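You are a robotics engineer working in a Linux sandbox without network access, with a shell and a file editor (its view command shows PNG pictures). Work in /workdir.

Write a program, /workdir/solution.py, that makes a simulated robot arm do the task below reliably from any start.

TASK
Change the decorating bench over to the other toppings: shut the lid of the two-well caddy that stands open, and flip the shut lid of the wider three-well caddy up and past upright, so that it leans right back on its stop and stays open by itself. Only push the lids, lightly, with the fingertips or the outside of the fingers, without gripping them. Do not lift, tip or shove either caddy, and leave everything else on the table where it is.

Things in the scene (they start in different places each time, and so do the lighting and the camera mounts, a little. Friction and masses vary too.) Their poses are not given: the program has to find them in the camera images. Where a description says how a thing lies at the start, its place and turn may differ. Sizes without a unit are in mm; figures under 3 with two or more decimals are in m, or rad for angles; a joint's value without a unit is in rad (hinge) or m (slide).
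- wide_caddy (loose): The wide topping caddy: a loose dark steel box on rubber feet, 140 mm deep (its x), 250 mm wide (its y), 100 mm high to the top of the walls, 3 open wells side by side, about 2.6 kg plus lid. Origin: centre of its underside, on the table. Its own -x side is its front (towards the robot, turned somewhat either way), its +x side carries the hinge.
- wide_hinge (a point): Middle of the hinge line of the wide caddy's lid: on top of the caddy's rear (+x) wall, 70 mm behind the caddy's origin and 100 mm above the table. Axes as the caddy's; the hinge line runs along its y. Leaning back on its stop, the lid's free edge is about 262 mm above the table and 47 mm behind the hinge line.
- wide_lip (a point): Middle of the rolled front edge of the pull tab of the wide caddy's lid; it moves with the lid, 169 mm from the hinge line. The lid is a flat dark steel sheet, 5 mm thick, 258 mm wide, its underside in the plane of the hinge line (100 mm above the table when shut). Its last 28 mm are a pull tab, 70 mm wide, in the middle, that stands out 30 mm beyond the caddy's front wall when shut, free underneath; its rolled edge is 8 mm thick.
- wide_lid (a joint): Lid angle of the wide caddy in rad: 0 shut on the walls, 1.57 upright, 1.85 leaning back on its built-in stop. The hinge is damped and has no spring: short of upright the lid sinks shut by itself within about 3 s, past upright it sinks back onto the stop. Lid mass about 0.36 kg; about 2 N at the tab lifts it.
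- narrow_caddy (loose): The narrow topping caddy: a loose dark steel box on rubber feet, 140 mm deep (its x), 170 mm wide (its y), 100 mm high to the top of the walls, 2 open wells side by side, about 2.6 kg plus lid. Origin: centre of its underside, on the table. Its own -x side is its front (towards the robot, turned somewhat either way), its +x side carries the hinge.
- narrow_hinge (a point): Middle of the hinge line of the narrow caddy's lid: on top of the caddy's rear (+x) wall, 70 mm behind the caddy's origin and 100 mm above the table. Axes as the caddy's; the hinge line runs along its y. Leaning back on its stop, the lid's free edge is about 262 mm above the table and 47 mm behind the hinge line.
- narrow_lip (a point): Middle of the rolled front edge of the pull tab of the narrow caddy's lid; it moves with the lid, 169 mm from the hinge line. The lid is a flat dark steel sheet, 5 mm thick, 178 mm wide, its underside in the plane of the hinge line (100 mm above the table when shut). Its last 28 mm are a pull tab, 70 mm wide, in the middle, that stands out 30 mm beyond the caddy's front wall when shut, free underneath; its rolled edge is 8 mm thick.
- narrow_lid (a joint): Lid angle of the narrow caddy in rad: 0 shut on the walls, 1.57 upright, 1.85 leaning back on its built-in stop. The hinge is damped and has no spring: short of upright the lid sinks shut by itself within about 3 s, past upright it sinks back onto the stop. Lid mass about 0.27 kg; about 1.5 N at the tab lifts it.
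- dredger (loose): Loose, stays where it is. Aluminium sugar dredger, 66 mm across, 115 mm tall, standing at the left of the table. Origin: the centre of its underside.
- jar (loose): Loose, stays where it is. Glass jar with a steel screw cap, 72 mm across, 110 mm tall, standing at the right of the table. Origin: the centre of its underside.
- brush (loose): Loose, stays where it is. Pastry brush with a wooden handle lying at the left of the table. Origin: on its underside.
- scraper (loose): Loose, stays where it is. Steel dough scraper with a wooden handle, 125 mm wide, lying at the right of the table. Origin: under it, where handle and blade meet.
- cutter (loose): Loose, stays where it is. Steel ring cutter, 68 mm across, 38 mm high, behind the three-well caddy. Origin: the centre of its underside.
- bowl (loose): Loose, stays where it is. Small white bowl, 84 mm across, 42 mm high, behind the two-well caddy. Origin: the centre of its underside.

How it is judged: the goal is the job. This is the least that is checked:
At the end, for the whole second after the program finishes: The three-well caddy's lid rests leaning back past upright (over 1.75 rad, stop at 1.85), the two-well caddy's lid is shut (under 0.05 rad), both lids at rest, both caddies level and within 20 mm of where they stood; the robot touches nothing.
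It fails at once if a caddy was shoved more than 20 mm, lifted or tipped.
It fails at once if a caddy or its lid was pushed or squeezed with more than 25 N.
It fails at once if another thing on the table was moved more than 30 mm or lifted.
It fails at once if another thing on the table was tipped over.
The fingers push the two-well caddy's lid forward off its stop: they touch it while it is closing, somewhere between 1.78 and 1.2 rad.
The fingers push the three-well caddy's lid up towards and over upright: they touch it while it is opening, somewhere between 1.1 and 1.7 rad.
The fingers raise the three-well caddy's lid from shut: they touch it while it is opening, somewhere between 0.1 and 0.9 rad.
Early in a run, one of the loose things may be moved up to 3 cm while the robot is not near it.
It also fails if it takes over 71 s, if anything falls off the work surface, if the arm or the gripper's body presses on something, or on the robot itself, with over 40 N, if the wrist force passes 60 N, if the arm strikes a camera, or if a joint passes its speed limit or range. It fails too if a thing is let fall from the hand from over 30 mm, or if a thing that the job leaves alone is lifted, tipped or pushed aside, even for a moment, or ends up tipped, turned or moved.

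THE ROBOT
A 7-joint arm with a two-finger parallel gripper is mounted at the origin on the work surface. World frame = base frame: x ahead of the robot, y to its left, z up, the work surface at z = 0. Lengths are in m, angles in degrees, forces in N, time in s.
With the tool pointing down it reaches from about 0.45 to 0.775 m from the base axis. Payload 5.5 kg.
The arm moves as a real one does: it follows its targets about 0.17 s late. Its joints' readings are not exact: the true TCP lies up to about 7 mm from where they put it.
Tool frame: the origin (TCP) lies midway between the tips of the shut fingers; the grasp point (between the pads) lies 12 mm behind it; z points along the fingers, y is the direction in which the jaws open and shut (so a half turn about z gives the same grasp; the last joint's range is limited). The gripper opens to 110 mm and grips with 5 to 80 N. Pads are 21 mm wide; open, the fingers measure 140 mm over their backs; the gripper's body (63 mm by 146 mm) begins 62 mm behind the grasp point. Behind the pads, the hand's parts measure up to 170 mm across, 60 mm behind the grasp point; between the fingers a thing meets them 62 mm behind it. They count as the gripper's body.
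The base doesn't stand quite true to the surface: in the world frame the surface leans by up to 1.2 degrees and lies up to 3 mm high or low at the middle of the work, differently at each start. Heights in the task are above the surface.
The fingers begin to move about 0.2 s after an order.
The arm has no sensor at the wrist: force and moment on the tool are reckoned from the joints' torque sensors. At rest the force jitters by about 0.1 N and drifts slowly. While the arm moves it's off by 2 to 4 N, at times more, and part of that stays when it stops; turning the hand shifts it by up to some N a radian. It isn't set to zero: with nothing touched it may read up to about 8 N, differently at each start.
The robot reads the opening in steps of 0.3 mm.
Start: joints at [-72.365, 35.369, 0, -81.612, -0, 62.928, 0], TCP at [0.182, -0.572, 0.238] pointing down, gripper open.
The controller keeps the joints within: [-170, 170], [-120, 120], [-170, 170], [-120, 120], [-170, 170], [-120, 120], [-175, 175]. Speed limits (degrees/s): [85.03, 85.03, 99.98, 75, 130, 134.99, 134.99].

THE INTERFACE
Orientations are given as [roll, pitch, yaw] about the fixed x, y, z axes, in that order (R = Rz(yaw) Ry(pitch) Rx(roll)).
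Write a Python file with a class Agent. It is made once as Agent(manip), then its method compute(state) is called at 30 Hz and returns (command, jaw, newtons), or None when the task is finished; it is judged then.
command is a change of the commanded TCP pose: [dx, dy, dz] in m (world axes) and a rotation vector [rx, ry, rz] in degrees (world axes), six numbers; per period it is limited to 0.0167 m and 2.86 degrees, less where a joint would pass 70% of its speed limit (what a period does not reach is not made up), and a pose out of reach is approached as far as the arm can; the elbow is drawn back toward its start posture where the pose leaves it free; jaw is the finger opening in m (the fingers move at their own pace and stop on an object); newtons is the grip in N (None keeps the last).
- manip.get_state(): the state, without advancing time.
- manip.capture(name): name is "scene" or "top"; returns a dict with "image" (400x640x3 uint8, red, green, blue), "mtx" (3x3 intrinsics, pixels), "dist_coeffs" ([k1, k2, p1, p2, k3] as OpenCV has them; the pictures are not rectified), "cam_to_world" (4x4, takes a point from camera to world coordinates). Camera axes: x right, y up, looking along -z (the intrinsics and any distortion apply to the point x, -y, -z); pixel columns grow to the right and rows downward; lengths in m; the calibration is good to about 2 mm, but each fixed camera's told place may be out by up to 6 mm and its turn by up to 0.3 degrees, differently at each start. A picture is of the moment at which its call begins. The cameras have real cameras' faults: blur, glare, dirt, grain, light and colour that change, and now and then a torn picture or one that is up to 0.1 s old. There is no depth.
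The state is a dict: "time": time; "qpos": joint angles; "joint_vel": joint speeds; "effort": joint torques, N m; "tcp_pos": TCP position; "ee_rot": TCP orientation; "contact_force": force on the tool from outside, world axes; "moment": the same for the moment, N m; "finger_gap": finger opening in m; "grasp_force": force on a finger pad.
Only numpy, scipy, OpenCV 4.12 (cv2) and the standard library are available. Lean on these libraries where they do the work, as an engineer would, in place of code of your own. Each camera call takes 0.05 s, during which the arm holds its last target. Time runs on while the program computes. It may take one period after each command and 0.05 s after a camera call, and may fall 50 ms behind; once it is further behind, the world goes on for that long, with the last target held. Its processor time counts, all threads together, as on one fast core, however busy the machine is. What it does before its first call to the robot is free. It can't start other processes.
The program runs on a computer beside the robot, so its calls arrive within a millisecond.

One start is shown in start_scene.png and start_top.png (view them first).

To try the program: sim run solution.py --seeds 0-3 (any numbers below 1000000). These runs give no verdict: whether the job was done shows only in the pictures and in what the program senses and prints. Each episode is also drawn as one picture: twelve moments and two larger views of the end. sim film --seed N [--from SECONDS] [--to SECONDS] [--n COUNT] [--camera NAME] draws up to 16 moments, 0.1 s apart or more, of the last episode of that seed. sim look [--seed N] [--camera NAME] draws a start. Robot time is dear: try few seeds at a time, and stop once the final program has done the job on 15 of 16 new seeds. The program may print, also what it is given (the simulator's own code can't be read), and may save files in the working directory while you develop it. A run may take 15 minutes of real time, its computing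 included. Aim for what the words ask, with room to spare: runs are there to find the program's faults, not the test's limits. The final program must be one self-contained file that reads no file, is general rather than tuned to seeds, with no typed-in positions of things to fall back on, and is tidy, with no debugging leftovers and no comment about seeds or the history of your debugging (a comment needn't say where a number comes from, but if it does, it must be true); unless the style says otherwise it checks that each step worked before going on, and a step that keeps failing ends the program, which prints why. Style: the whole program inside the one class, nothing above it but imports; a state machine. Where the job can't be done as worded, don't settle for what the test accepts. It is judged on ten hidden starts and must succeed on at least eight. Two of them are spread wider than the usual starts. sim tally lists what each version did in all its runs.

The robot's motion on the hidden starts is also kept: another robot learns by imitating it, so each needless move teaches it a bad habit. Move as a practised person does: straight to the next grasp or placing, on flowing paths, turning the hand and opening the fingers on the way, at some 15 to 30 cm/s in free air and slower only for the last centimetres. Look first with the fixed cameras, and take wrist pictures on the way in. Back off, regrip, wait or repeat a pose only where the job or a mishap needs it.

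View /workdir/start_scene.png

View /workdir/start_top.png

```bash
cd /workdir; ls -la; sim --help; sim run --help; sim look --help; sim film --help; nproc; python3 -V
```

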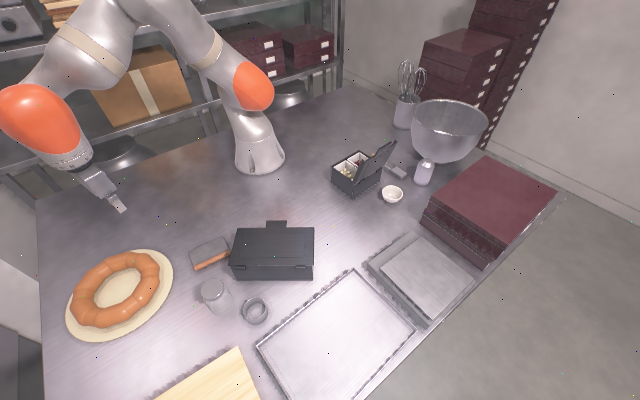

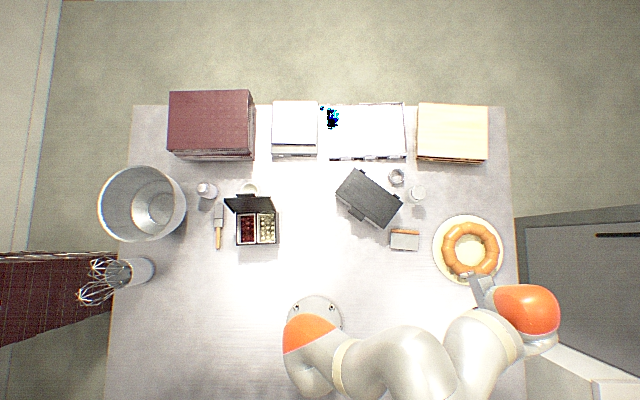

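```text
total 716
drwxr-xr-x  3 agent agent   4096 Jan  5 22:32 .
drwxr-xr-x 23 root  root    4096 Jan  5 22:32 ..
drwxr-xr-x  2 agent agent   4096 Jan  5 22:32 pics
-rw-r--r--  1 agent agent 288710 Jan  1  1970 start_scene.png
-rw-r--r--  1 agent agent 429426 Jan  1  1970 start_top.png
usage: sim [-h] {run,look,film,tally} ...

positional arguments:
  {run,look,film,tally}

options:
  -h, --help            show this help message and exit
usage: sim run [-h] [--seeds SEEDS] [--film] program

positional arguments:
  program

options:
  -h, --help     show this help message and exit
  --seeds SEEDS
  --film
usage: sim look [-h] [--seed SEED] [--camera CAMERA]

options:
  -h, --help       show this help message and exit
  --seed SEED
  --camera CAMERA
usage: sim film [-h] [--seed SEED] [--from START] [--to STOP] [--n N]
                [--camera CAMERA]

options:
  -h, --help       show this help message and exit
  --seed SEED
  --from START
  --to STOP
  --n N
  --camera CAMERA
4
Python 3.13.15
```

```bash
cd /workdir; mkdir -p data; cat > grab.py <<'E'
import numpy as np, pickle, time, os
class Agent:
    def __init__(s, m): s.m=m
    def compute(s, st):
        d={'st':st,'scene':[],'top':[]}
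        for i in range(3):
            for n in ('scene','top'): d[n].append(s.m.capture(n))
        k=int(abs(d['top'][0]['cam_to_world'][0][3])*1e7)
        pickle.dump(d,open(f'/workdir/data/g{k}.pkl','wb'))
        print(k, st)
        for n in ('scene','top'): print({a:np.round(b,4).tolist() for a,b in d[n][0].items() if a!='image'})
        return None
E
sim run grab.py --seeds 0-7; ls data pics
```

```text
seed 0: ran (1.6 s)
  peaks (forces smoothed over 0.04 s; joint_speed as a share of its limit): {'wrist_N': 0.03, 'joint_speed': 0.0}
  printed:
    3592627 {'time': 0.0, 'qpos': array([-7.23661105e+01,  3.53678368e+01,  2.95872569e-03, -8.16114960e+01,
           -8.26502292e-06,  6.29239116e+01,  2.91275022e-03]), 'joint_vel': array([-0.12770414, -0.07515403, -0.1122357 , -0.00852136,  0.07081387,
            0.24062997,  0.02307491]), 'effort': array([ -1.85338733, -63.16467132,  -2.28219886,  27.50138486,
            -1.73474679,  -0.57879636,  -0.14469213]), 'tcp_pos': array([ 0.18180368, -0.57184847,  0.23752297]), 'ee_rot': array([1.79998290e+02, 9.67555577e-02, 1.07633390e+02]), 'contact_force': array([ 2.25107965,  3.01668269, -4.96938429]), 'moment': array([ 0.51233656, -0.62934424, -0.15156044]), 'grasp_force': 0.0, 'finger_gap': 0.11058000000000001}
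    {'mtx': [[276.7778, 0.0, 319.5], [0.0, 276.7778, 199.5], [0.0, 0.0, 1.0]], 'dist_coeffs': [0.0016, 0.0, 0.0, 0.0, 0.0], 'cam_to_world': [[0.5648, -0.6157, 0.5495, 1.0363], [0.8251, 0.412, -0.3866, -0.3963], [0.0116, 0.6718, 0.7407, 0.8743], [0.0, 0.0, 0.0, 1.0]]}
    {'mtx': [[291.7278, 0.0, 318.5], [0.0, 291.7278, 200.0944], [0.0, 0.0, 1.0]], 'dist_coeffs': [0.0, 0.0, 0.0, 0.0, 0.0], 'cam_to_world': [[-0.0073, 0.9901, -0.1405, 0.3593], [-0.9999, -0.0086, -0.0082, -0.051], [-0.0093, 0.1404, 0.99, 1.3304], [0.0, 0.0, 0.0, 1.0]]}
seed 1: ran (1.6 s)
  peaks (forces smoothed over 0.04 s; joint_speed as a share of its limit): {'wrist_N': 0.02, 'joint_speed': 0.0}
  printed:
    3636665 {'time': 0.0, 'qpos': array([-7.23642521e+01,  3.53695418e+01,  3.49572245e-04, -8.16133553e+01,
            5.17129497e-04,  6.29288661e+01, -7.74896484e-04]), 'joint_vel': array([-0.11521333, -0.00345156,  0.13330581,  0.12247993,  0.08746683,
            0.11558411,  0.04539385]), 'effort': array([ 1.63414519e+00, -6.08916856e+01,  5.64548363e-01,  2.37951667e+01,
           -4.16216682e-01,  6.79737515e-01,  5.15728709e-03]), 'tcp_pos': array([ 0.18178702, -0.57180839,  0.23749349]), 'ee_rot': array([1.79999338e+02, 8.82368968e-02, 1.07636572e+02]), 'contact_force': array([ 0.08734351, -3.809827  , -1.30662145]), 'moment': array([-0.20026142, -0.013138  ,  0.00308978]), 'grasp_force': 0.0, 'finger_gap': 0.11058000000000001}
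    {'mtx': [[276.7778, 0.0, 319.5], [0.0, 276.7778, 199.5], [0.0, 0.0, 1.0]], 'dist_coeffs': [0.0016, 0.0, 0.0, 0.0, 0.0], 'cam_to_world': [[0.591, -0.5712, 0.5696, 1.0526], [0.8067, 0.4215, -0.4143, -0.4071], [-0.0034, 0.7043, 0.7099, 0.829], [0.0, 0.0, 0.0, 1.0]]}
    {'mtx': [[291.7278, 0.0, 318.5], [0.0, 291.7278, 200.0944], [0.0, 0.0, 1.0]], 'dist_coeffs': [0.0, 0.0, 0.0, 0.0, 0.0], 'cam_to_world': [[-0.02, 0.9909, -0.133, 0.3637], [-0.9998, -0.0202, 0.0003, -0.0242], [-0.0024, 0.133, 0.9911, 1.3515], [0.0, 0.0, 0.0, 1.0]]}
seed 2: ran (1.6 s)
  peaks (forces smoothed over 0.04 s; joint_speed as a share of its limit): {'wrist_N': 0.03, 'joint_speed': 0.0}
  printed:
    3479628 {'time': 0.0, 'qpos': array([-7.23617196e+01,  3.53696122e+01,  1.55791980e-03, -8.16116770e+01,
           -1.51738265e-03,  6.29303611e+01,  4.65301954e-04]), 'joint_vel': array([ 0.08610008,  0.05191495,  0.06594107, -0.09039929,  0.06873602,
            0.04573238,  0.00309864]), 'effort': array([-1.62859473e-01, -6.26970829e+01, -2.61236582e-01,  2.62620578e+01,
           -3.51259484e-01,  1.06077975e-02, -4.87179256e-02]), 'tcp_pos': array([ 0.18181685, -0.57180528,  0.2375032 ]), 'ee_rot': array([-1.79999550e+02,  8.83497294e-02,  1.07639775e+02]), 'contact_force': array([-0.18001831, -0.68392031, -4.51313653]), 'moment': array([-0.0434998 ,  0.33620441, -0.0510374 ]), 'grasp_force': 0.0, 'finger_gap': 0.11058000000000001}
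    {'mtx': [[276.7778, 0.0, 319.5], [0.0, 276.7778, 199.5], [0.0, 0.0, 1.0]], 'dist_coeffs': [0.0016, 0.0, 0.0, 0.0, 0.0], 'cam_to_world': [[0.556, -0.6154, 0.5586, 1.0523], [0.8312, 0.413, -0.3722, -0.3924], [-0.0016, 0.6713, 0.7412, 0.858], [0.0, 0.0, 0.0, 1.0]]}
    {'mtx': [[291.7278, 0.0, 318.5], [0.0, 291.7278, 200.0944], [0.0, 0.0, 1.0]], 'dist_coeffs': [0.0, 0.0, 0.0, 0.0, 0.0], 'cam_to_world': [[0.0144, 0.9888, -0.1486, 0.348], [-0.9998, 0.0161, 0.0103, -0.0275], [0.0126, 0.1484, 0.9888, 1.3532], [0.0, 0.0, 0.0, 1.0]]}
seed 3: ran (1.6 s)
  peaks (forces smoothed over 0.04 s; joint_speed as a share of its limit): {'wrist_N': 0.03, 'joint_speed': 0.0}
  printed:
    3389092 {'time': 0.0, 'qpos': array([-7.23635351e+01,  3.53692701e+01, -3.18129062e-04, -8.16118835e+01,
            3.04003526e-03,  6.29278798e+01,  1.05908624e-03]), 'joint_vel': array([ 0.01042214,  0.08021497, -0.0265891 , -0.06679959, -0.00576033,
           -0.10042055, -0.00360854]), 'effort': array([-2.23749610e+00, -5.95626640e+01, -1.92362573e+00,  2.41572120e+01,
           -1.05064054e+00, -2.89150706e-02, -6.87395569e-02]), 'tcp_pos': array([ 0.18180382, -0.57182131,  0.23750551]), 'ee_rot': array([1.79997473e+02, 9.09665355e-02, 1.07633763e+02]), 'contact_force': array([1.70783462, 0.61383177, 1.37185249]), 'moment': array([ 0.09373863, -0.10554348, -0.07904243]), 'grasp_force': 0.0, 'finger_gap': 0.11058000000000001}
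    {'mtx': [[276.7778, 0.0, 319.5], [0.0, 276.7778, 199.5], [0.0, 0.0, 1.0]], 'dist_coeffs': [0.0016, 0.0, 0.0, 0.0, 0.0], 'cam_to_world': [[0.5626, -0.6246, 0.5416, 1.0373], [0.8266, 0.4162, -0.3788, -0.4008], [0.0111, 0.6608, 0.7505, 0.869], [0.0, 0.0, 0.0, 1.0]]}
    {'mtx': [[291.7278, 0.0, 318.5], [0.0, 291.7278, 200.0944], [0.0, 0.0, 1.0]], 'dist_coeffs': [0.0, 0.0, 0.0, 0.0, 0.0], 'cam_to_world': [[0.0235, 0.9905, -0.1353, 0.3389], [-0.9996, 0.0216, -0.0155, -0.0333], [-0.0124, 0.1356, 0.9907, 1.3495], [0.0, 0.0, 0.0, 1.0]]}
seed 4: ran (1.6 s)
  peaks (forces smoothed over 0.04 s; joint_speed as a share of its limit): {'wrist_N': 0.04, 'joint_speed': 0.0}
  printed:
    3582782 {'time': 0.0, 'qpos': array([-7.23637978e+01,  3.53696241e+01,  1.02163459e-03, -8.16103894e+01,
            9.18299215e-04,  6.29277522e+01, -3.00200707e-03]), 'joint_vel': array([-0.03925987, -0.03979028, -0.07392858,  0.06220459,  0.03934697,
           -0.04715545, -0.00274943]), 'effort': array([  3.97898972, -61.14063325,   2.89552692,  25.31802091,
             0.58346474,  -0.17029689,  -0.20787134]), 'tcp_pos': array([ 0.18180841, -0.57183244,  0.23751112]), 'ee_rot': array([1.79998595e+02, 9.22344210e-02, 1.07639618e+02]), 'contact_force': array([-4.9543354 , -0.97901013, -1.17405324]), 'moment': array([-0.10152076,  0.8033489 , -0.19704933]), 'grasp_force': 0.0, 'finger_gap': 0.11058000000000001}
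    {'mtx': [[276.7778, 0.0, 319.5], [0.0, 276.7778, 199.5], [0.0, 0.0, 1.0]], 'dist_coeffs': [0.0016, 0.0, 0.0, 0.0, 0.0], 'cam_to_world': [[0.5549, -0.5899, 0.5866, 1.0622], [0.8317, 0.4085, -0.376, -0.3677], [-0.0177, 0.6965, 0.7173, 0.8604], [0.0, 0.0, 0.0, 1.0]]}
    {'mtx': [[291.7278, 0.0, 318.5], [0.0, 291.7278, 200.0944], [0.0, 0.0, 1.0]], 'dist_coeffs': [0.0, 0.0, 0.0, 0.0, 0.0], 'cam_to_world': [[0.0118, 0.9901, -0.1399, 0.3583], [-0.9999, 0.0102, -0.0117, -0.034], [-0.0101, 0.14, 0.9901, 1.3573], [0.0, 0.0, 0.0, 1.0]]}
seed 5: ran (1.6 s)
  peaks (forces smoothed over 0.04 s; joint_speed as a share of its limit): {'wrist_N': 0.02, 'joint_speed': 0.0}
  printed:
    3517455 {'time': 0.0, 'qpos': array([-7.23633964e+01,  3.53676419e+01,  5.45494691e-04, -8.16147381e+01,
            1.27280165e-03,  6.29253910e+01, -3.57541067e-03]), 'joint_vel': array([-0.06622198, -0.12345374,  0.03620084,  0.01302063,  0.04415408,
           -0.12296375, -0.0769914 ]), 'effort': array([ -0.18566686, -59.49149753,  -0.45400226,  23.24896839,
            -0.25067698,   1.28476977,   0.4450603 ]), 'tcp_pos': array([ 0.1818036 , -0.57181365,  0.2375048 ]), 'ee_rot': array([1.79998556e+02, 9.22290708e-02, 1.07640044e+02]), 'contact_force': array([ 0.14541302, -3.34995935, -0.85204594]), 'moment': array([-0.89603028, -0.14819375,  0.44171575]), 'grasp_force': 0.0, 'finger_gap': 0.11058000000000001}
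    {'mtx': [[276.7778, 0.0, 319.5], [0.0, 276.7778, 199.5], [0.0, 0.0, 1.0]], 'dist_coeffs': [0.0016, 0.0, 0.0, 0.0, 0.0], 'cam_to_world': [[0.5711, -0.6101, 0.5492, 1.0426], [0.8205, 0.4024, -0.4061, -0.4135], [0.0267, 0.6825, 0.7304, 0.8542], [0.0, 0.0, 0.0, 1.0]]}
    {'mtx': [[291.7278, 0.0, 318.5], [0.0, 291.7278, 200.0944], [0.0, 0.0, 1.0]], 'dist_coeffs': [0.0, 0.0, 0.0, 0.0, 0.0], 'cam_to_world': [[-0.0161, 0.9906, -0.1361, 0.3517], [-0.9999, -0.0161, 0.0015, -0.0368], [-0.0007, 0.1361, 0.9907, 1.3392], [0.0, 0.0, 0.0, 1.0]]}
seed 6: ran (1.6 s)
  peaks (forces smoothed over 0.04 s; joint_speed as a share of its limit): {'wrist_N': 0.03, 'joint_speed': 0.0}
  printed:
    3975821 {'time': 0.0, 'qpos': array([-7.23662811e+01,  3.53673347e+01,  4.67798326e-04, -8.16126872e+01,
           -2.13306104e-03,  6.29300398e+01, -3.39199312e-04]), 'joint_vel': array([ 0.00356025, -0.07110942, -0.02350504,  0.05723176,  0.02775964,
            0.02264447,  0.01774683]), 'effort': array([ -0.11028346, -60.29958177,  -0.85615857,  26.59555922,
            -0.43692408,  -1.19290933,   0.67698012]), 'tcp_pos': array([ 0.18175806, -0.57182214,  0.23752076]), 'ee_rot': array([-1.79998369e+02,  8.99382588e-02,  1.07635410e+02]), 'contact_force': array([-1.03384459,  4.43018225,  0.38486438]), 'moment': array([0.6404984 , 0.09127895, 0.67801832]), 'grasp_force': 0.0, 'finger_gap': 0.11058000000000001}
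    {'mtx': [[276.7778, 0.0, 319.5], [0.0, 276.7778, 199.5], [0.0, 0.0, 1.0]], 'dist_coeffs': [0.0016, 0.0, 0.0, 0.0, 0.0], 'cam_to_world': [[0.5807, -0.5909, 0.56, 1.05], [0.8141, 0.4236, -0.3972, -0.3954], [-0.0025, 0.6865, 0.7271, 0.862], [0.0, 0.0, 0.0, 1.0]]}
    {'mtx': [[291.7278, 0.0, 318.5], [0.0, 291.7278, 200.0944], [0.0, 0.0, 1.0]], 'dist_coeffs': [0.0, 0.0, 0.0, 0.0, 0.0], 'cam_to_world': [[0.0127, 0.9937, -0.1111, 0.3976], [-0.9999, 0.0126, -0.0019, -0.0445], [-0.0004, 0.1111, 0.9938, 1.3466], [0.0, 0.0, 0.0, 1.0]]}
seed 7: ran (1.6 s)
  peaks (forces smoothed over 0.04 s; joint_speed as a share of its limit): {'wrist_N': 0.04, 'joint_speed': 0.0}
  printed:
    3256069 {'time': 0.0, 'qpos': array([-7.23655956e+01,  3.53696945e+01,  7.59845292e-05, -8.16154521e+01,
            9.25371622e-04,  6.29260086e+01, -4.31188105e-04]), 'joint_vel': array([ 0.00225458,  0.01104352,  0.10942694, -0.08639101,  0.04812081,
            0.05717248, -0.05112224]), 'effort': array([ -0.97770828, -59.54199763,  -0.99058016,  23.38508603,
            -0.6271314 ,   0.74594369,   0.14306003]), 'tcp_pos': array([ 0.18177181, -0.57180986,  0.23747886]), 'ee_rot': array([1.79999132e+02, 8.88447895e-02, 1.07634476e+02]), 'contact_force': array([ 1.01304471, -3.03344435,  0.18009001]), 'moment': array([-0.34502178, -0.10191624,  0.14742884]), 'grasp_force': 0.0, 'finger_gap': 0.11058000000000001}
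    {'mtx': [[276.7778, 0.0, 319.5], [0.0, 276.7778, 199.5], [0.0, 0.0, 1.0]], 'dist_coeffs': [0.0016, 0.0, 0.0, 0.0, 0.0], 'cam_to_world': [[0.5996, -0.5848, 0.5463, 1.0224], [0.8003, 0.4396, -0.4078, -0.4174], [-0.0017, 0.6817, 0.7316, 0.8368], [0.0, 0.0, 0.0, 1.0]]}
    {'mtx': [[291.7278, 0.0, 318.5], [0.0, 291.7278, 200.0944], [0.0, 0.0, 1.0]], 'dist_coeffs': [0.0, 0.0, 0.0, 0.0, 0.0], 'cam_to_world': [[0.0298, 0.9863, -0.1623, 0.3256], [-0.9992, 0.0249, -0.0324, -0.0567], [-0.0279, 0.1631, 0.9862, 1.3323], [0.0, 0.0, 0.0, 1.0]]}
8 run
data:
g3256069.pkl
g3389092.pkl
g3479628.pkl
g3517455.pkl
g3582782.pkl
g3592627.pkl
g3636665.pkl
g3975821.pkl

pics:
```

```bash
cd /workdir; i=0; for k in 3592627 3636665 3479628 3389092 3582782 3517455 3975821 3256069; do mv data/g$k.pkl data/s$i.pkl; i=$((i+1)); done
cat > mont.py <<'E'
import pickle,cv2,numpy as np
for n,(x0,x1,y0,y1) in dict(top=(180,460,140,280),scene=(170,450,120,330)).items():
    t=[cv2.resize(pickle.load(open(f'data/s{i}.pkl','rb'))[n][0]['image'][y0:y1,x0:x1,::-1],None,fx=3,fy=3,interpolation=cv2.INTER_CUBIC) for i in range(8)]
    if n=='top': cv2.imwrite(f'm_{n}.png',np.vstack([np.hstack(t[i:i+2]) for i in range(0,8,2)]))
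    else:
        for j in (0,4): cv2.imwrite(f'm_{n}{j}.png',np.vstack([np.hstack(t[i:i+2]) for i in range(j,j+4,2)]))
E
python3 mont.py
```

View /workdir/m_top.png

View /workdir/m_scene0.png

View /workdir/m_scene4.png

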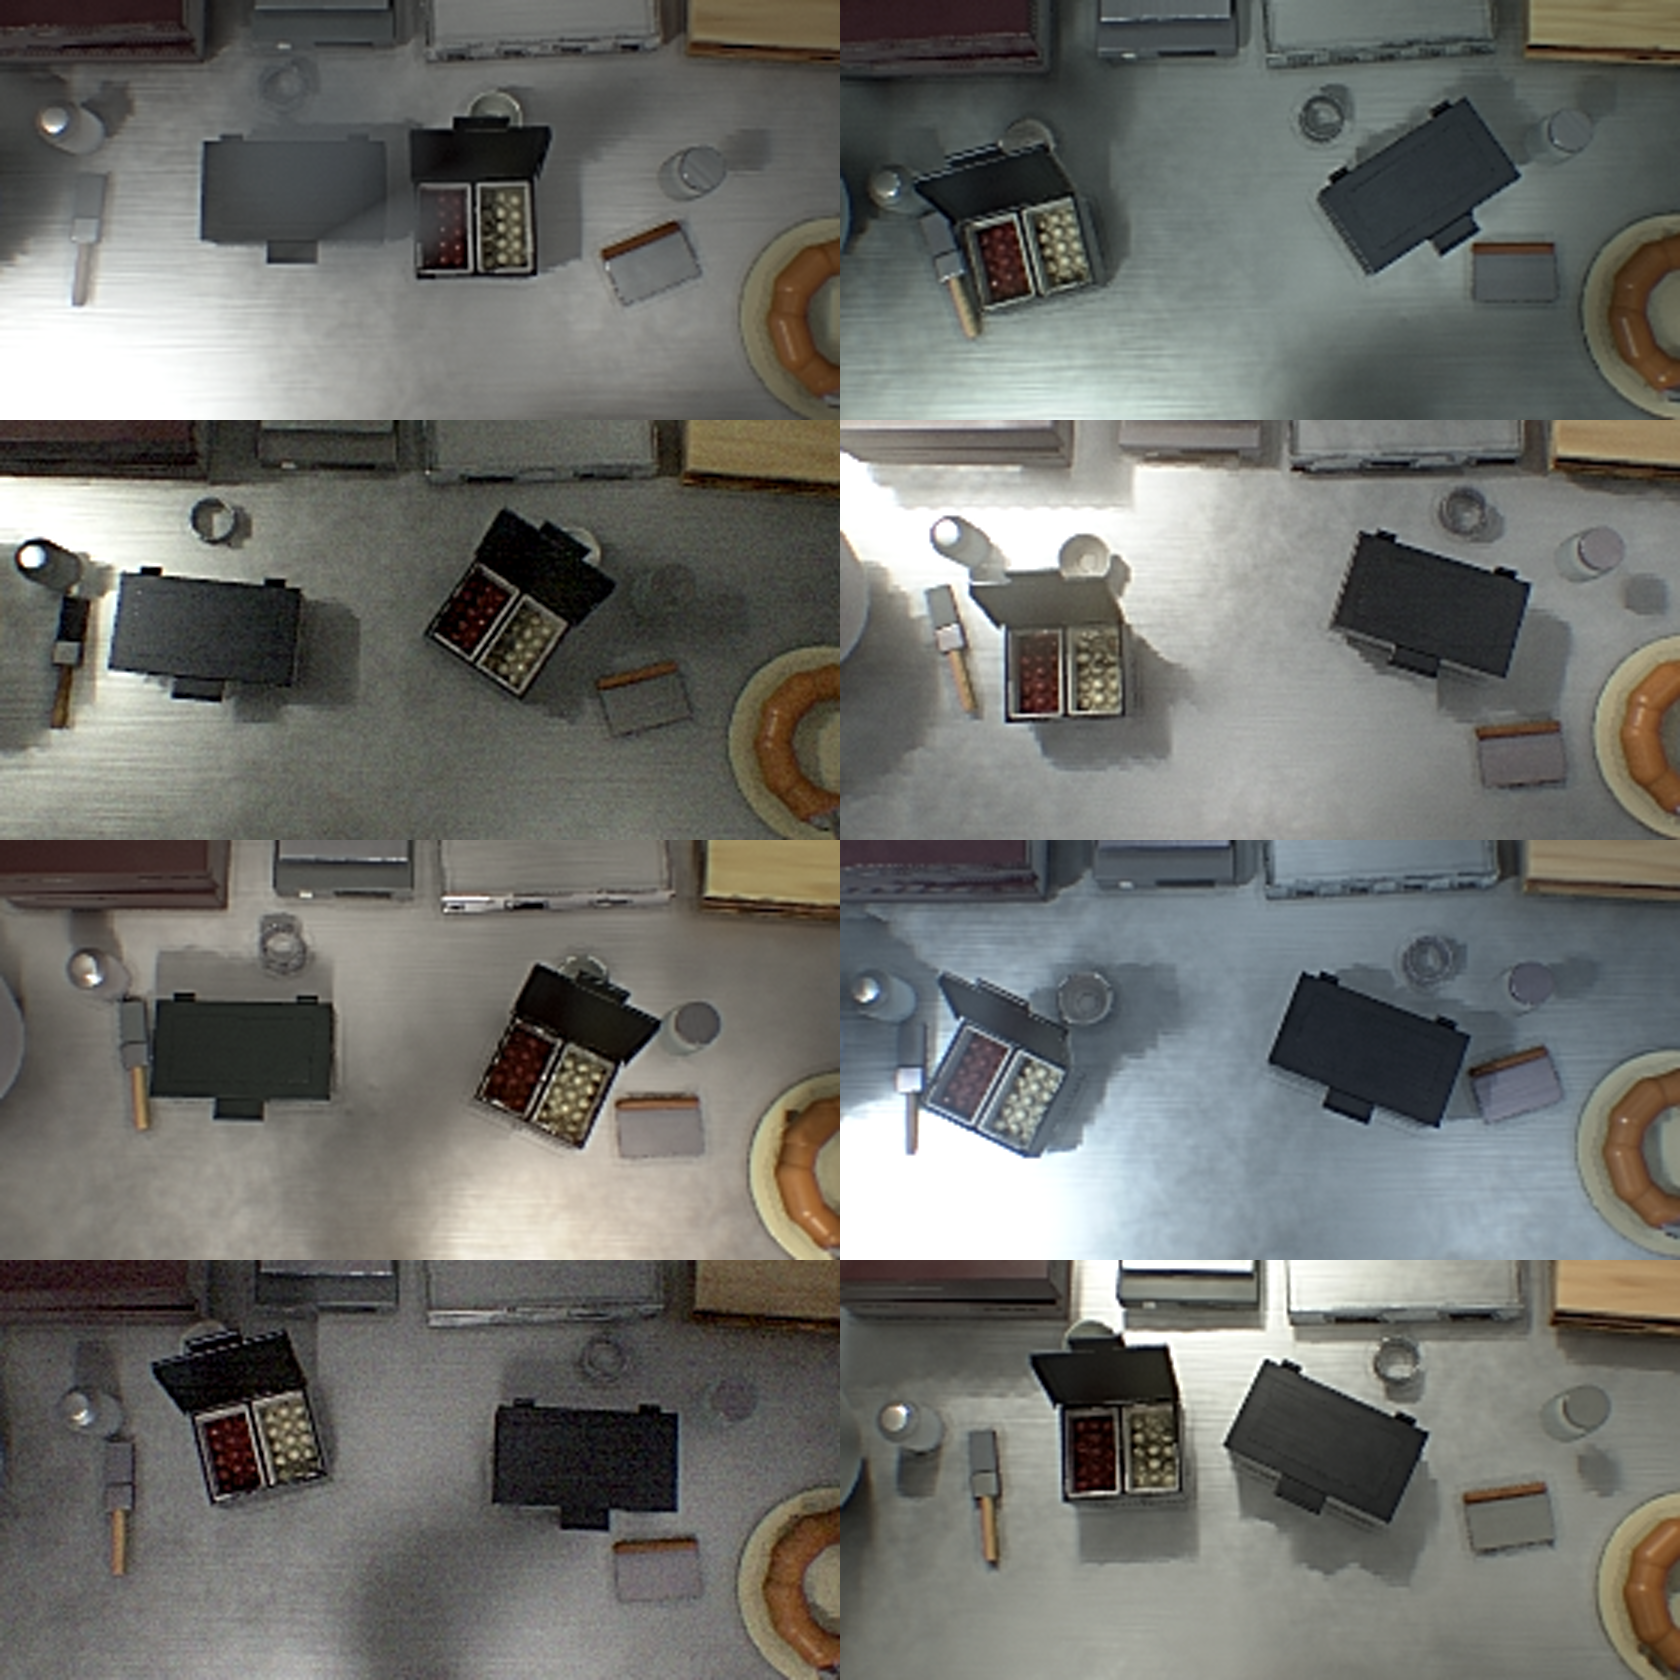

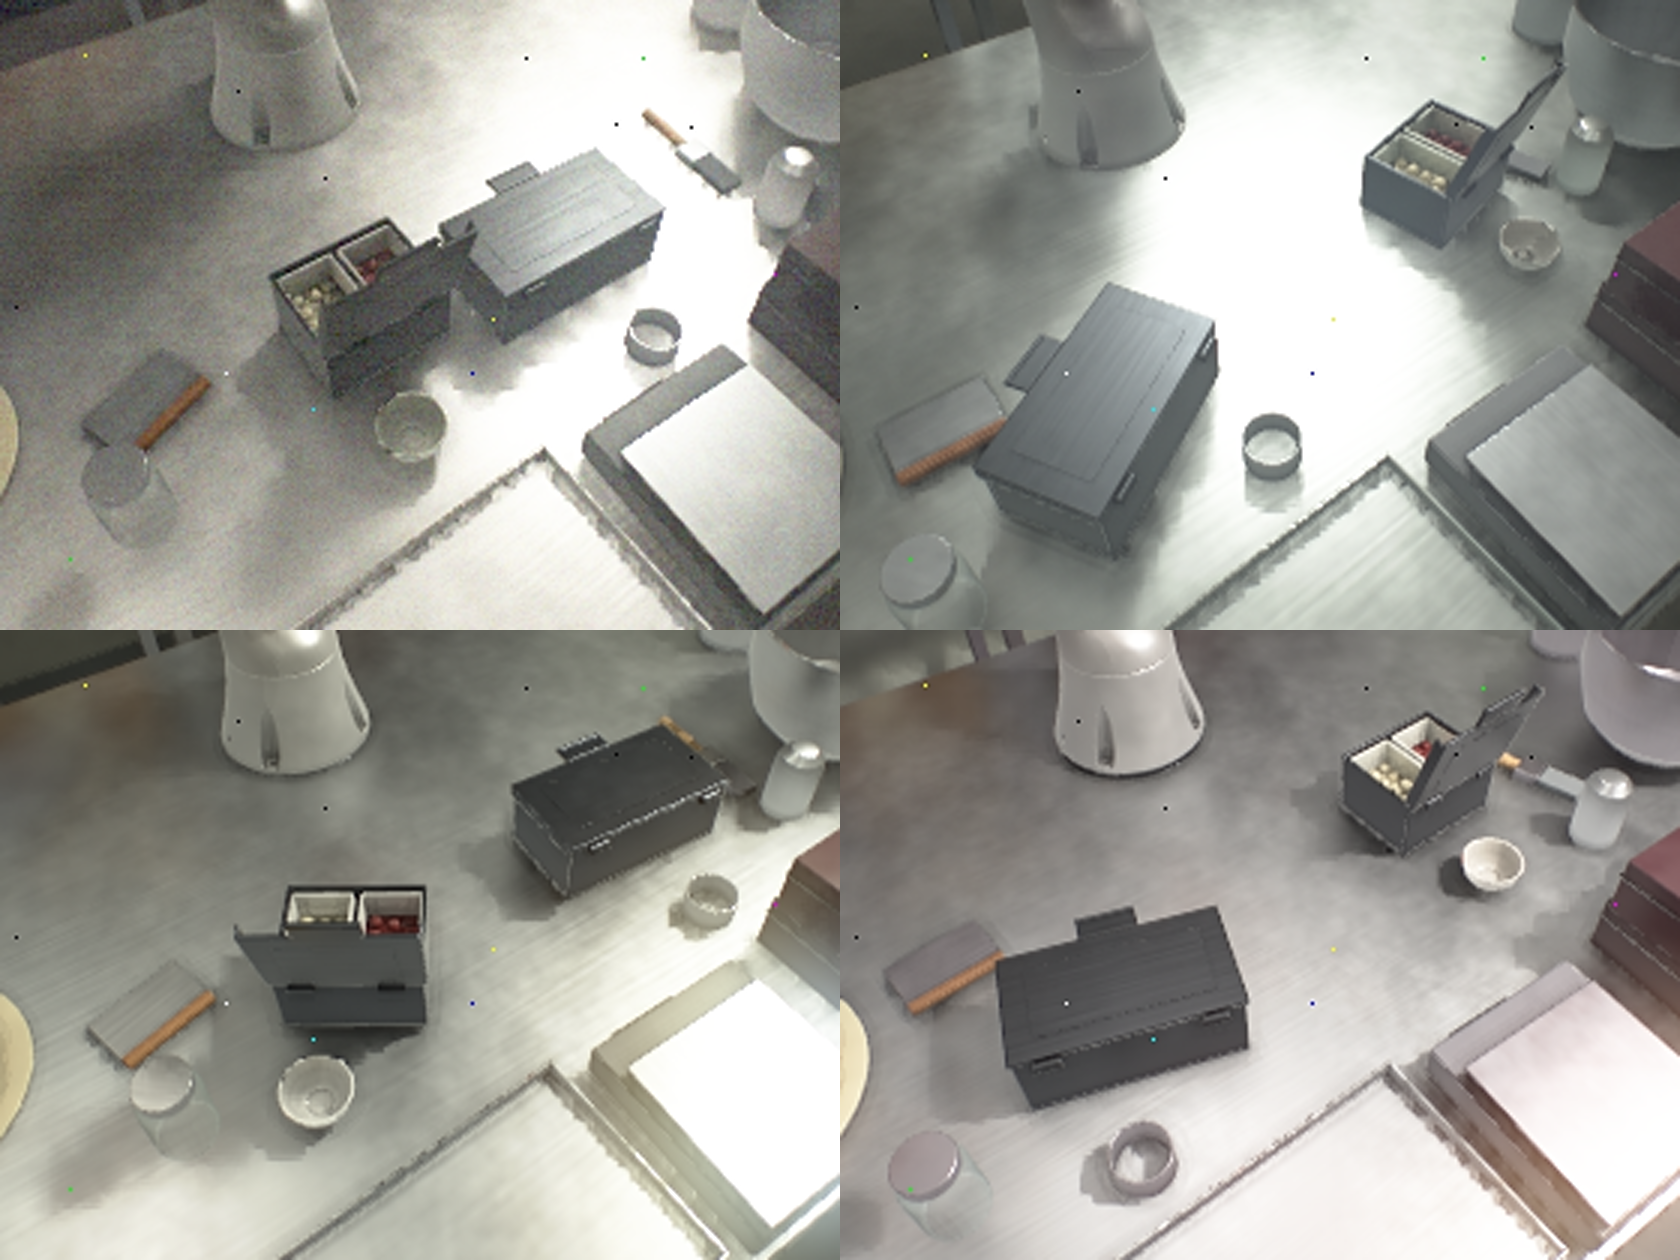

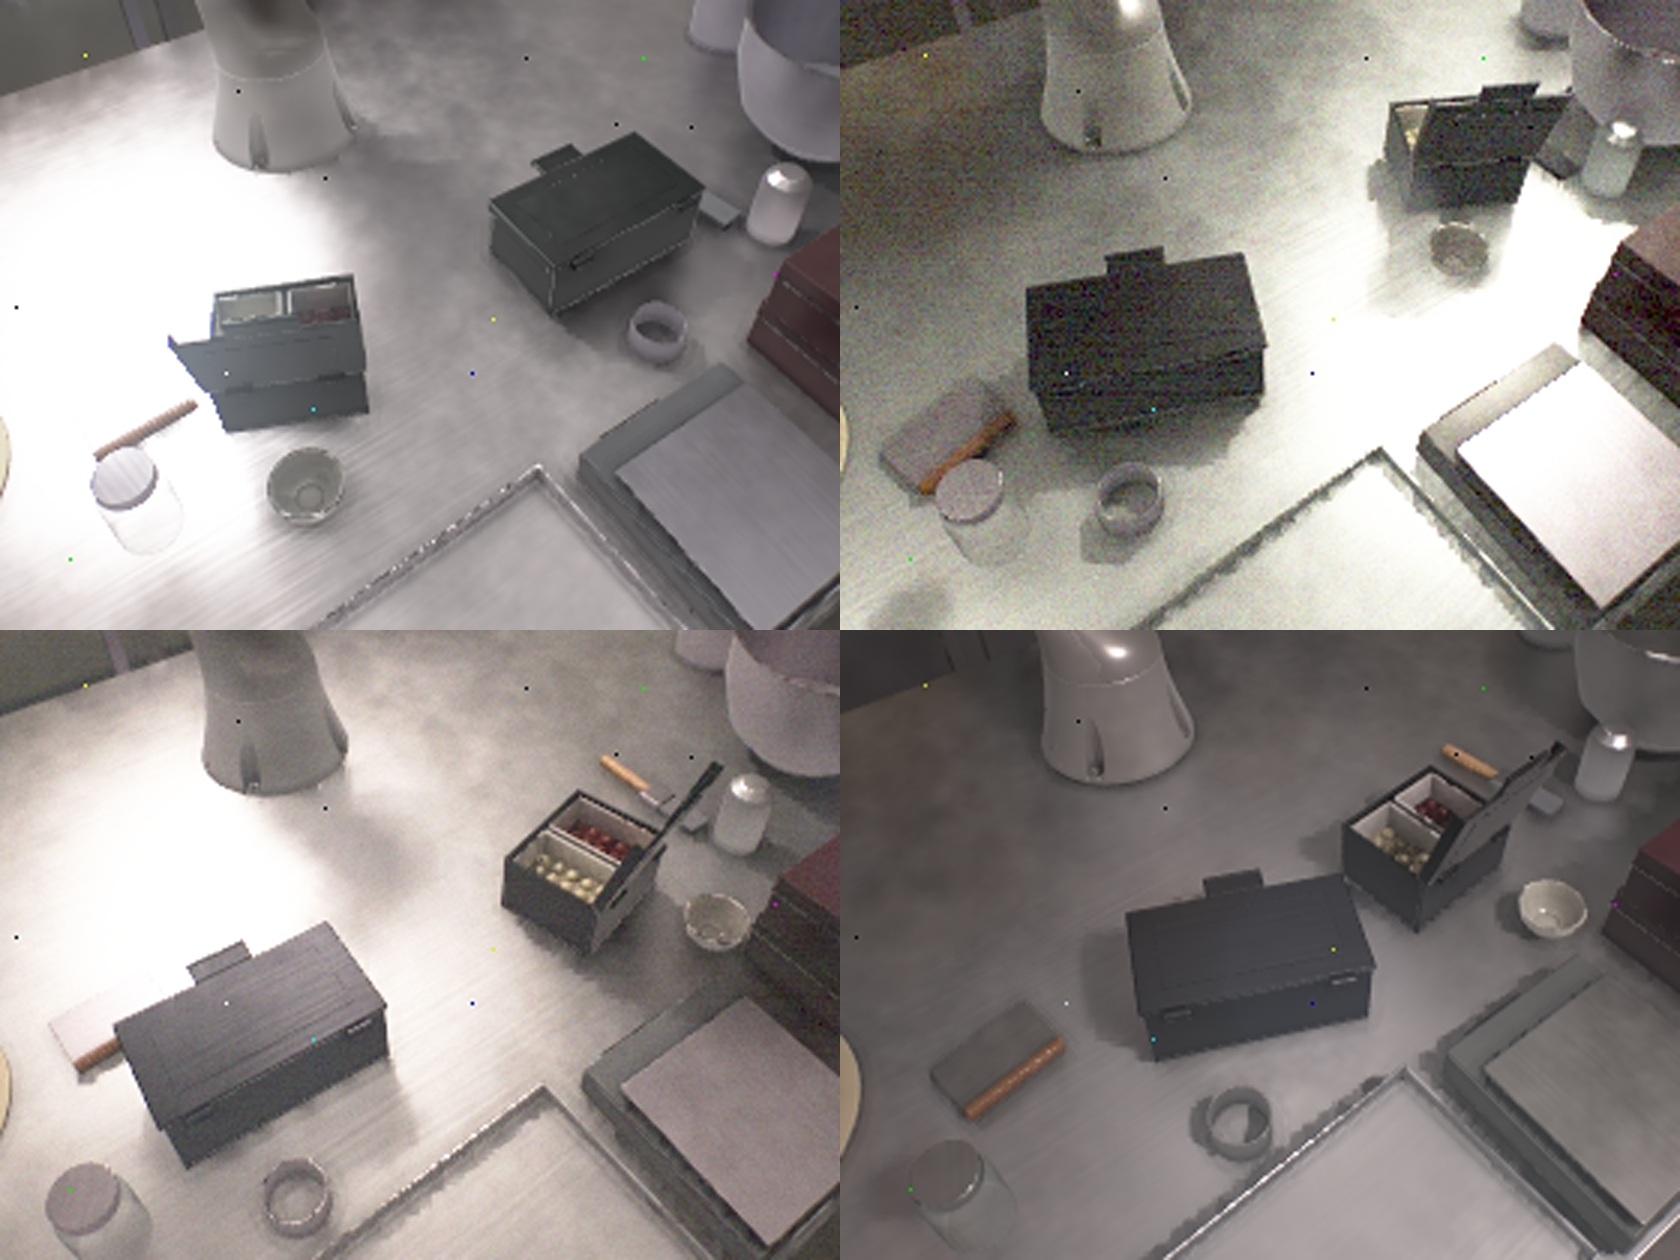

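```bash
cd /workdir; cat > vis.py <<'E'
import itertools
import cv2, numpy as np
from scipy.spatial.transform import Rotation
class Vis:
    WIDTH = {"wide": 0.250, "narrow": 0.170}
    HINGE = np.array([0.070, 0.0, 0.100])
    STOP=1.85
    @staticmethod
    def _turn(yaw):
        return cv2.Rodrigues(np.array([0.0, 0.0, yaw]))[0]
    def _boxes(self, name, lid):
        w = self.WIDTH[name] / 2
        swing = cv2.Rodrigues(np.array([0.0, lid, 0.0]))[0]
        return [(np.array([0, 0, 0.052]), np.eye(3), np.array([0.070, w, 0.048])),
                (self.HINGE + swing @ [-0.0715, 0, 0.0025], swing, np.array([0.0715, w + 0.004, 0.0025])),
                (self.HINGE + swing @ [-0.157, 0, 0.0025], swing, np.array([0.015, 0.035, 0.003]))]
    def _edges(self, name, lid, step):
        pts, dirs, part = [], [], []
        for i,(c, R, h) in enumerate(self._boxes(name, lid)):
            for a in range(3):
                n = int(round(2 * h[a] / step))
                if h[a]<0.01: continue
                for s in itertools.product((-1, 1), repeat=2):
                    p = np.tile(np.insert(np.array(s, float), a, 0), (n, 1))
                    p[:, a] = (np.arange(n) + 0.5) * 2 / n - 1
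                    pts.append(c + (p * h) @ R.T); dirs.append(np.tile(R[:, a], (n, 1)))
        return np.vstack(pts), np.vstack(dirs)
    @staticmethod
    def _entry(boxes, eye, pts):
        best = np.full(len(pts), np.inf)
        for c, R, h in boxes:
            o = (eye - c) @ R; d = (pts - eye) @ R + 1e-12
            a, b = (-h - o) / d, (h - o) / d
            near, far = np.minimum(a, b).max(1), np.maximum(a, b).min(1)
            best = np.where(near < far, np.minimum(best, near), best)
        return best
    def _view(self, shot):
        T = np.array(shot["cam_to_world"]); K = np.array(shot["mtx"])
        g = cv2.cvtColor(shot["image"], cv2.COLOR_RGB2GRAY)
        g = cv2.undistort(g, K, np.array(shot["dist_coeffs"]))
        g = np.log(g.astype(np.float32) + 20)
        v = {"eye": T[:3, 3], "P": K @ np.diag([1, -1, -1]) @ np.linalg.inv(T)[:3]}
        for key, sig, knee in (("coarse", 1.5, 0.03), ("fine", 0.7, 0.12)):
            b = cv2.GaussianBlur(g, (0, 0), sig)
            gx, gy = cv2.Sobel(b, -1, 1, 0, scale=1/8), cv2.Sobel(b, -1, 0, 1, scale=1/8)
            m = cv2.magnitude(gx, gy) + knee
            v[key] = (gx / m, gy / m)
        return v
    def _outline(self, v, name, pose, lid, step):
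        k=(name,lid,step)
        if k not in self.cache: self.cache[k]=(self._boxes(name,lid),*self._edges(*k))
        boxes,p,d=self.cache[k]
        R=self._turn(pose[3]); eye=(v["eye"]-pose[:3])@R
        side=np.cross(p-eye,d); side*=0.001/np.linalg.norm(side,axis=1,keepdims=True)
        a,b=np.isfinite(self._entry(boxes,eye,np.vstack([p+side,p-side]))).reshape(2,-1)
        keep=a!=b
        side[a]*=-1
        p=p[keep]@R.T+pose[:3]; side=side[keep]@R.T; d=d[keep]@R.T
        u=self._project(v,p); t=self._project(v,p+0.001*d)-u
        n=t[:,::-1]*[1,-1]/np.linalg.norm(t,axis=1,keepdims=True)
        n*=np.sign(((self._project(v,p+side)-u)*n).sum(1))[:,None]
        return p,n
    @staticmethod
    def _project(v,p):
        h=p@v["P"][:,:3].T+v["P"][:,3]
        return h[:,:2]/h[:,2:]
    def _match(self,v,level,p,n,shifts):
        h=(p@v["P"][:,:3].T+v["P"][:,3]).T.astype(np.float32); s=(shifts@v["P"][:,:2].T).T.astype(np.float32)
        x,y,w=h[:,None,:]+s[:,:,None]
        x,y=x/w,y/w
        n=n.astype(np.float32)
        return sum(cv2.remap(g,x,y,cv2.INTER_LINEAR)@n[:,i] for i,g in enumerate(v[level]))/len(p)
    def _search(self,views,name,pose,lid,level,reach,step,yaws):
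        ax=np.arange(-reach,reach+1e-6,step)
        sh=np.stack(np.meshgrid(ax,ax),-1).reshape(-1,2)
        best=(-9,None)
        for dy in np.radians(yaws):
            q=pose+[0,0,0,dy]
            s=sum(self._match(v,level,*self._outline(v,name,q,lid,0.02 if level=="coarse" else 0.008),sh) for v in views)/len(views)
            i=s.argmax()
            if s[i]>best[0]: best=(float(s[i]),q+[*sh[i],0,0])
        return best
    cache={}
    def find(self,views,name,lid):
        c=[self._search(views,name,np.array([x,y,0,0]),lid,"coarse",0.09,0.01,np.arange(-63,64,9)) for x in (0.45,0.63) for y in np.arange(-0.45,0.46,0.18)]
        c.sort(key=lambda a:-a[0])
        return sorted([self._search(views,name,p,lid,"coarse",0.012,0.003,np.arange(-6,7,2)) for s,p in c[:4]],key=lambda a:-a[0])
if __name__=="__main__":
    import pickle,time,sys,glob
    cv2.setNumThreads(1)
    V=Vis(); tiles=[]
    for f in sorted(glob.glob('data/s*.pkl')):
        d=pickle.load(open(f,'rb')); t=time.process_time()
        views=[V._view(d[n][0]) for n in ('top','scene')]
        ims=[cv2.resize(d[n][0]['image'][:,:,::-1],None,fx=4,fy=4,interpolation=cv2.INTER_CUBIC) for n in ('top','scene')]
        for name,lid in (('wide',0.),('narrow',1.85)):
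            c=V.find(views,name,lid); p=c[0][1]
            print(f,name,[round(s,2) for s,q in c if q is p or np.linalg.norm((q-p)[:2])>0.03],end=' ')
            for v,im in zip(views,ims):
                s,q=V._search([v],name,p,lid,'fine',0.014,0.002,np.arange(-3,3.1,1))
                s,q=V._search([v],name,q,lid,'fine',0.002,0.0005,np.arange(-1,1.1,.33))
                print('|',round(s,2),np.round(q[:2]*1000,1),round(np.degrees(q[3]),1),end=' ')
                for u in V._project(v,V._outline(v,name,q,lid,0.008)[0]): cv2.circle(im,tuple(np.round(u*4+1.5).astype(int).tolist()),1,(0,255,0),-1)
            print()
        print(time.process_time()-t)
        tiles.append(np.hstack([ims[0][520:1240,760:1760],ims[1][500:1220,760:1760]]))
    for j in range(0,len(tiles),2): cv2.imwrite(f'fit{j}.png',np.vstack(tiles[j:j+2]))
E
OMP_NUM_THREADS=1 python3 vis.py
```

View /workdir/fit0.png

```text
data/s0.pkl wide [0.52, 0.34, 0.32] | 0.4 [523. 133.] -0.7 | 0.48 [507.5 139.5] -0.3 
data/s0.pkl narrow [0.57, 0.34, 0.31, 0.27] | 0.62 [ 469.  -123.5] -0.0 | 0.36 [ 455. -122.] 0.7 
0.56717125
data/s1.pkl wide [0.64, 0.4, 0.25] | 0.57 [ 526. -258.] 32.0 | 0.42 [ 531.5 -270. ] 32.0 
data/s1.pkl narrow [0.55, 0.34, 0.32, 0.27] | 0.4 [435. 313.] 14.0 | 0.46 [444.5 295. ] 15.0 
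0.5516078700000001
data/s2.pkl wide [0.63, 0.45, 0.43, 0.37] | 0.56 [493.5 265. ] -4.0 | 0.43 [482.5 269. ] -3.0 
data/s2.pkl narrow [0.69, 0.47, 0.34] | 0.67 [ 500.5 -161.5] -34.3 | 0.43 [ 494.  -157.5] -33.3 
0.52418889
data/s3.pkl wide [0.78, 0.34, 0.33] | 0.55 [ 514.5 -266. ] -16.0 | 0.63 [ 517.5 -261.5] -16.0 
data/s3.pkl narrow [0.54, 0.37, 0.34, 0.32] | 0.48 [400.5 260.5] 5.3 | 0.25 [403.5 267.5] 8.6 
0.53016544
data/s4.pkl wide [0.67, 0.43, 0.42, 0.39] | 0.61 [494.5 234. ] -0.7 | 0.39 [481. 240.] -0.7 
data/s4.pkl narrow [0.82, 0.44, 0.32, 0.32] | 0.72 [ 455.5 -209. ] -25.3 | 0.64 [ 450.5 -206.5] -24.0 
0.54888446
data/s5.pkl wide [0.78, 0.42, 0.42] | 0.68 [ 482.5 -198.5] -22.0 | 0.59 [ 481.5 -201. ] -21.3 
data/s5.pkl narrow [0.67, 0.37, 0.35, 0.34] | 0.41 [435. 337.] -24.3 | 0.58 [428.5 334.5] -27.0 
0.5716127390000003
data/s6.pkl wide [0.8, 0.35, 0.33] | 0.7 [ 518.  -284.5] -2.3 | 0.6 [ 517.5 -281. ] -2.0 
data/s6.pkl narrow [0.7] | 0.64 [527.5 187.5] 14.3 | 0.46 [530. 192.] 16.0 
0.5478327300000001
data/s7.pkl wide [0.74, 0.32, 0.32] | 0.57 [ 537.5 -116.5] -23.3 | 0.55 [ 532. -111.] -23.7 
data/s7.pkl narrow [0.63, 0.37, 0.33] | 0.65 [509.  180.5] 4.7 | 0.41 [505.5 191. ] 6.6 
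0.5845636499999998
```

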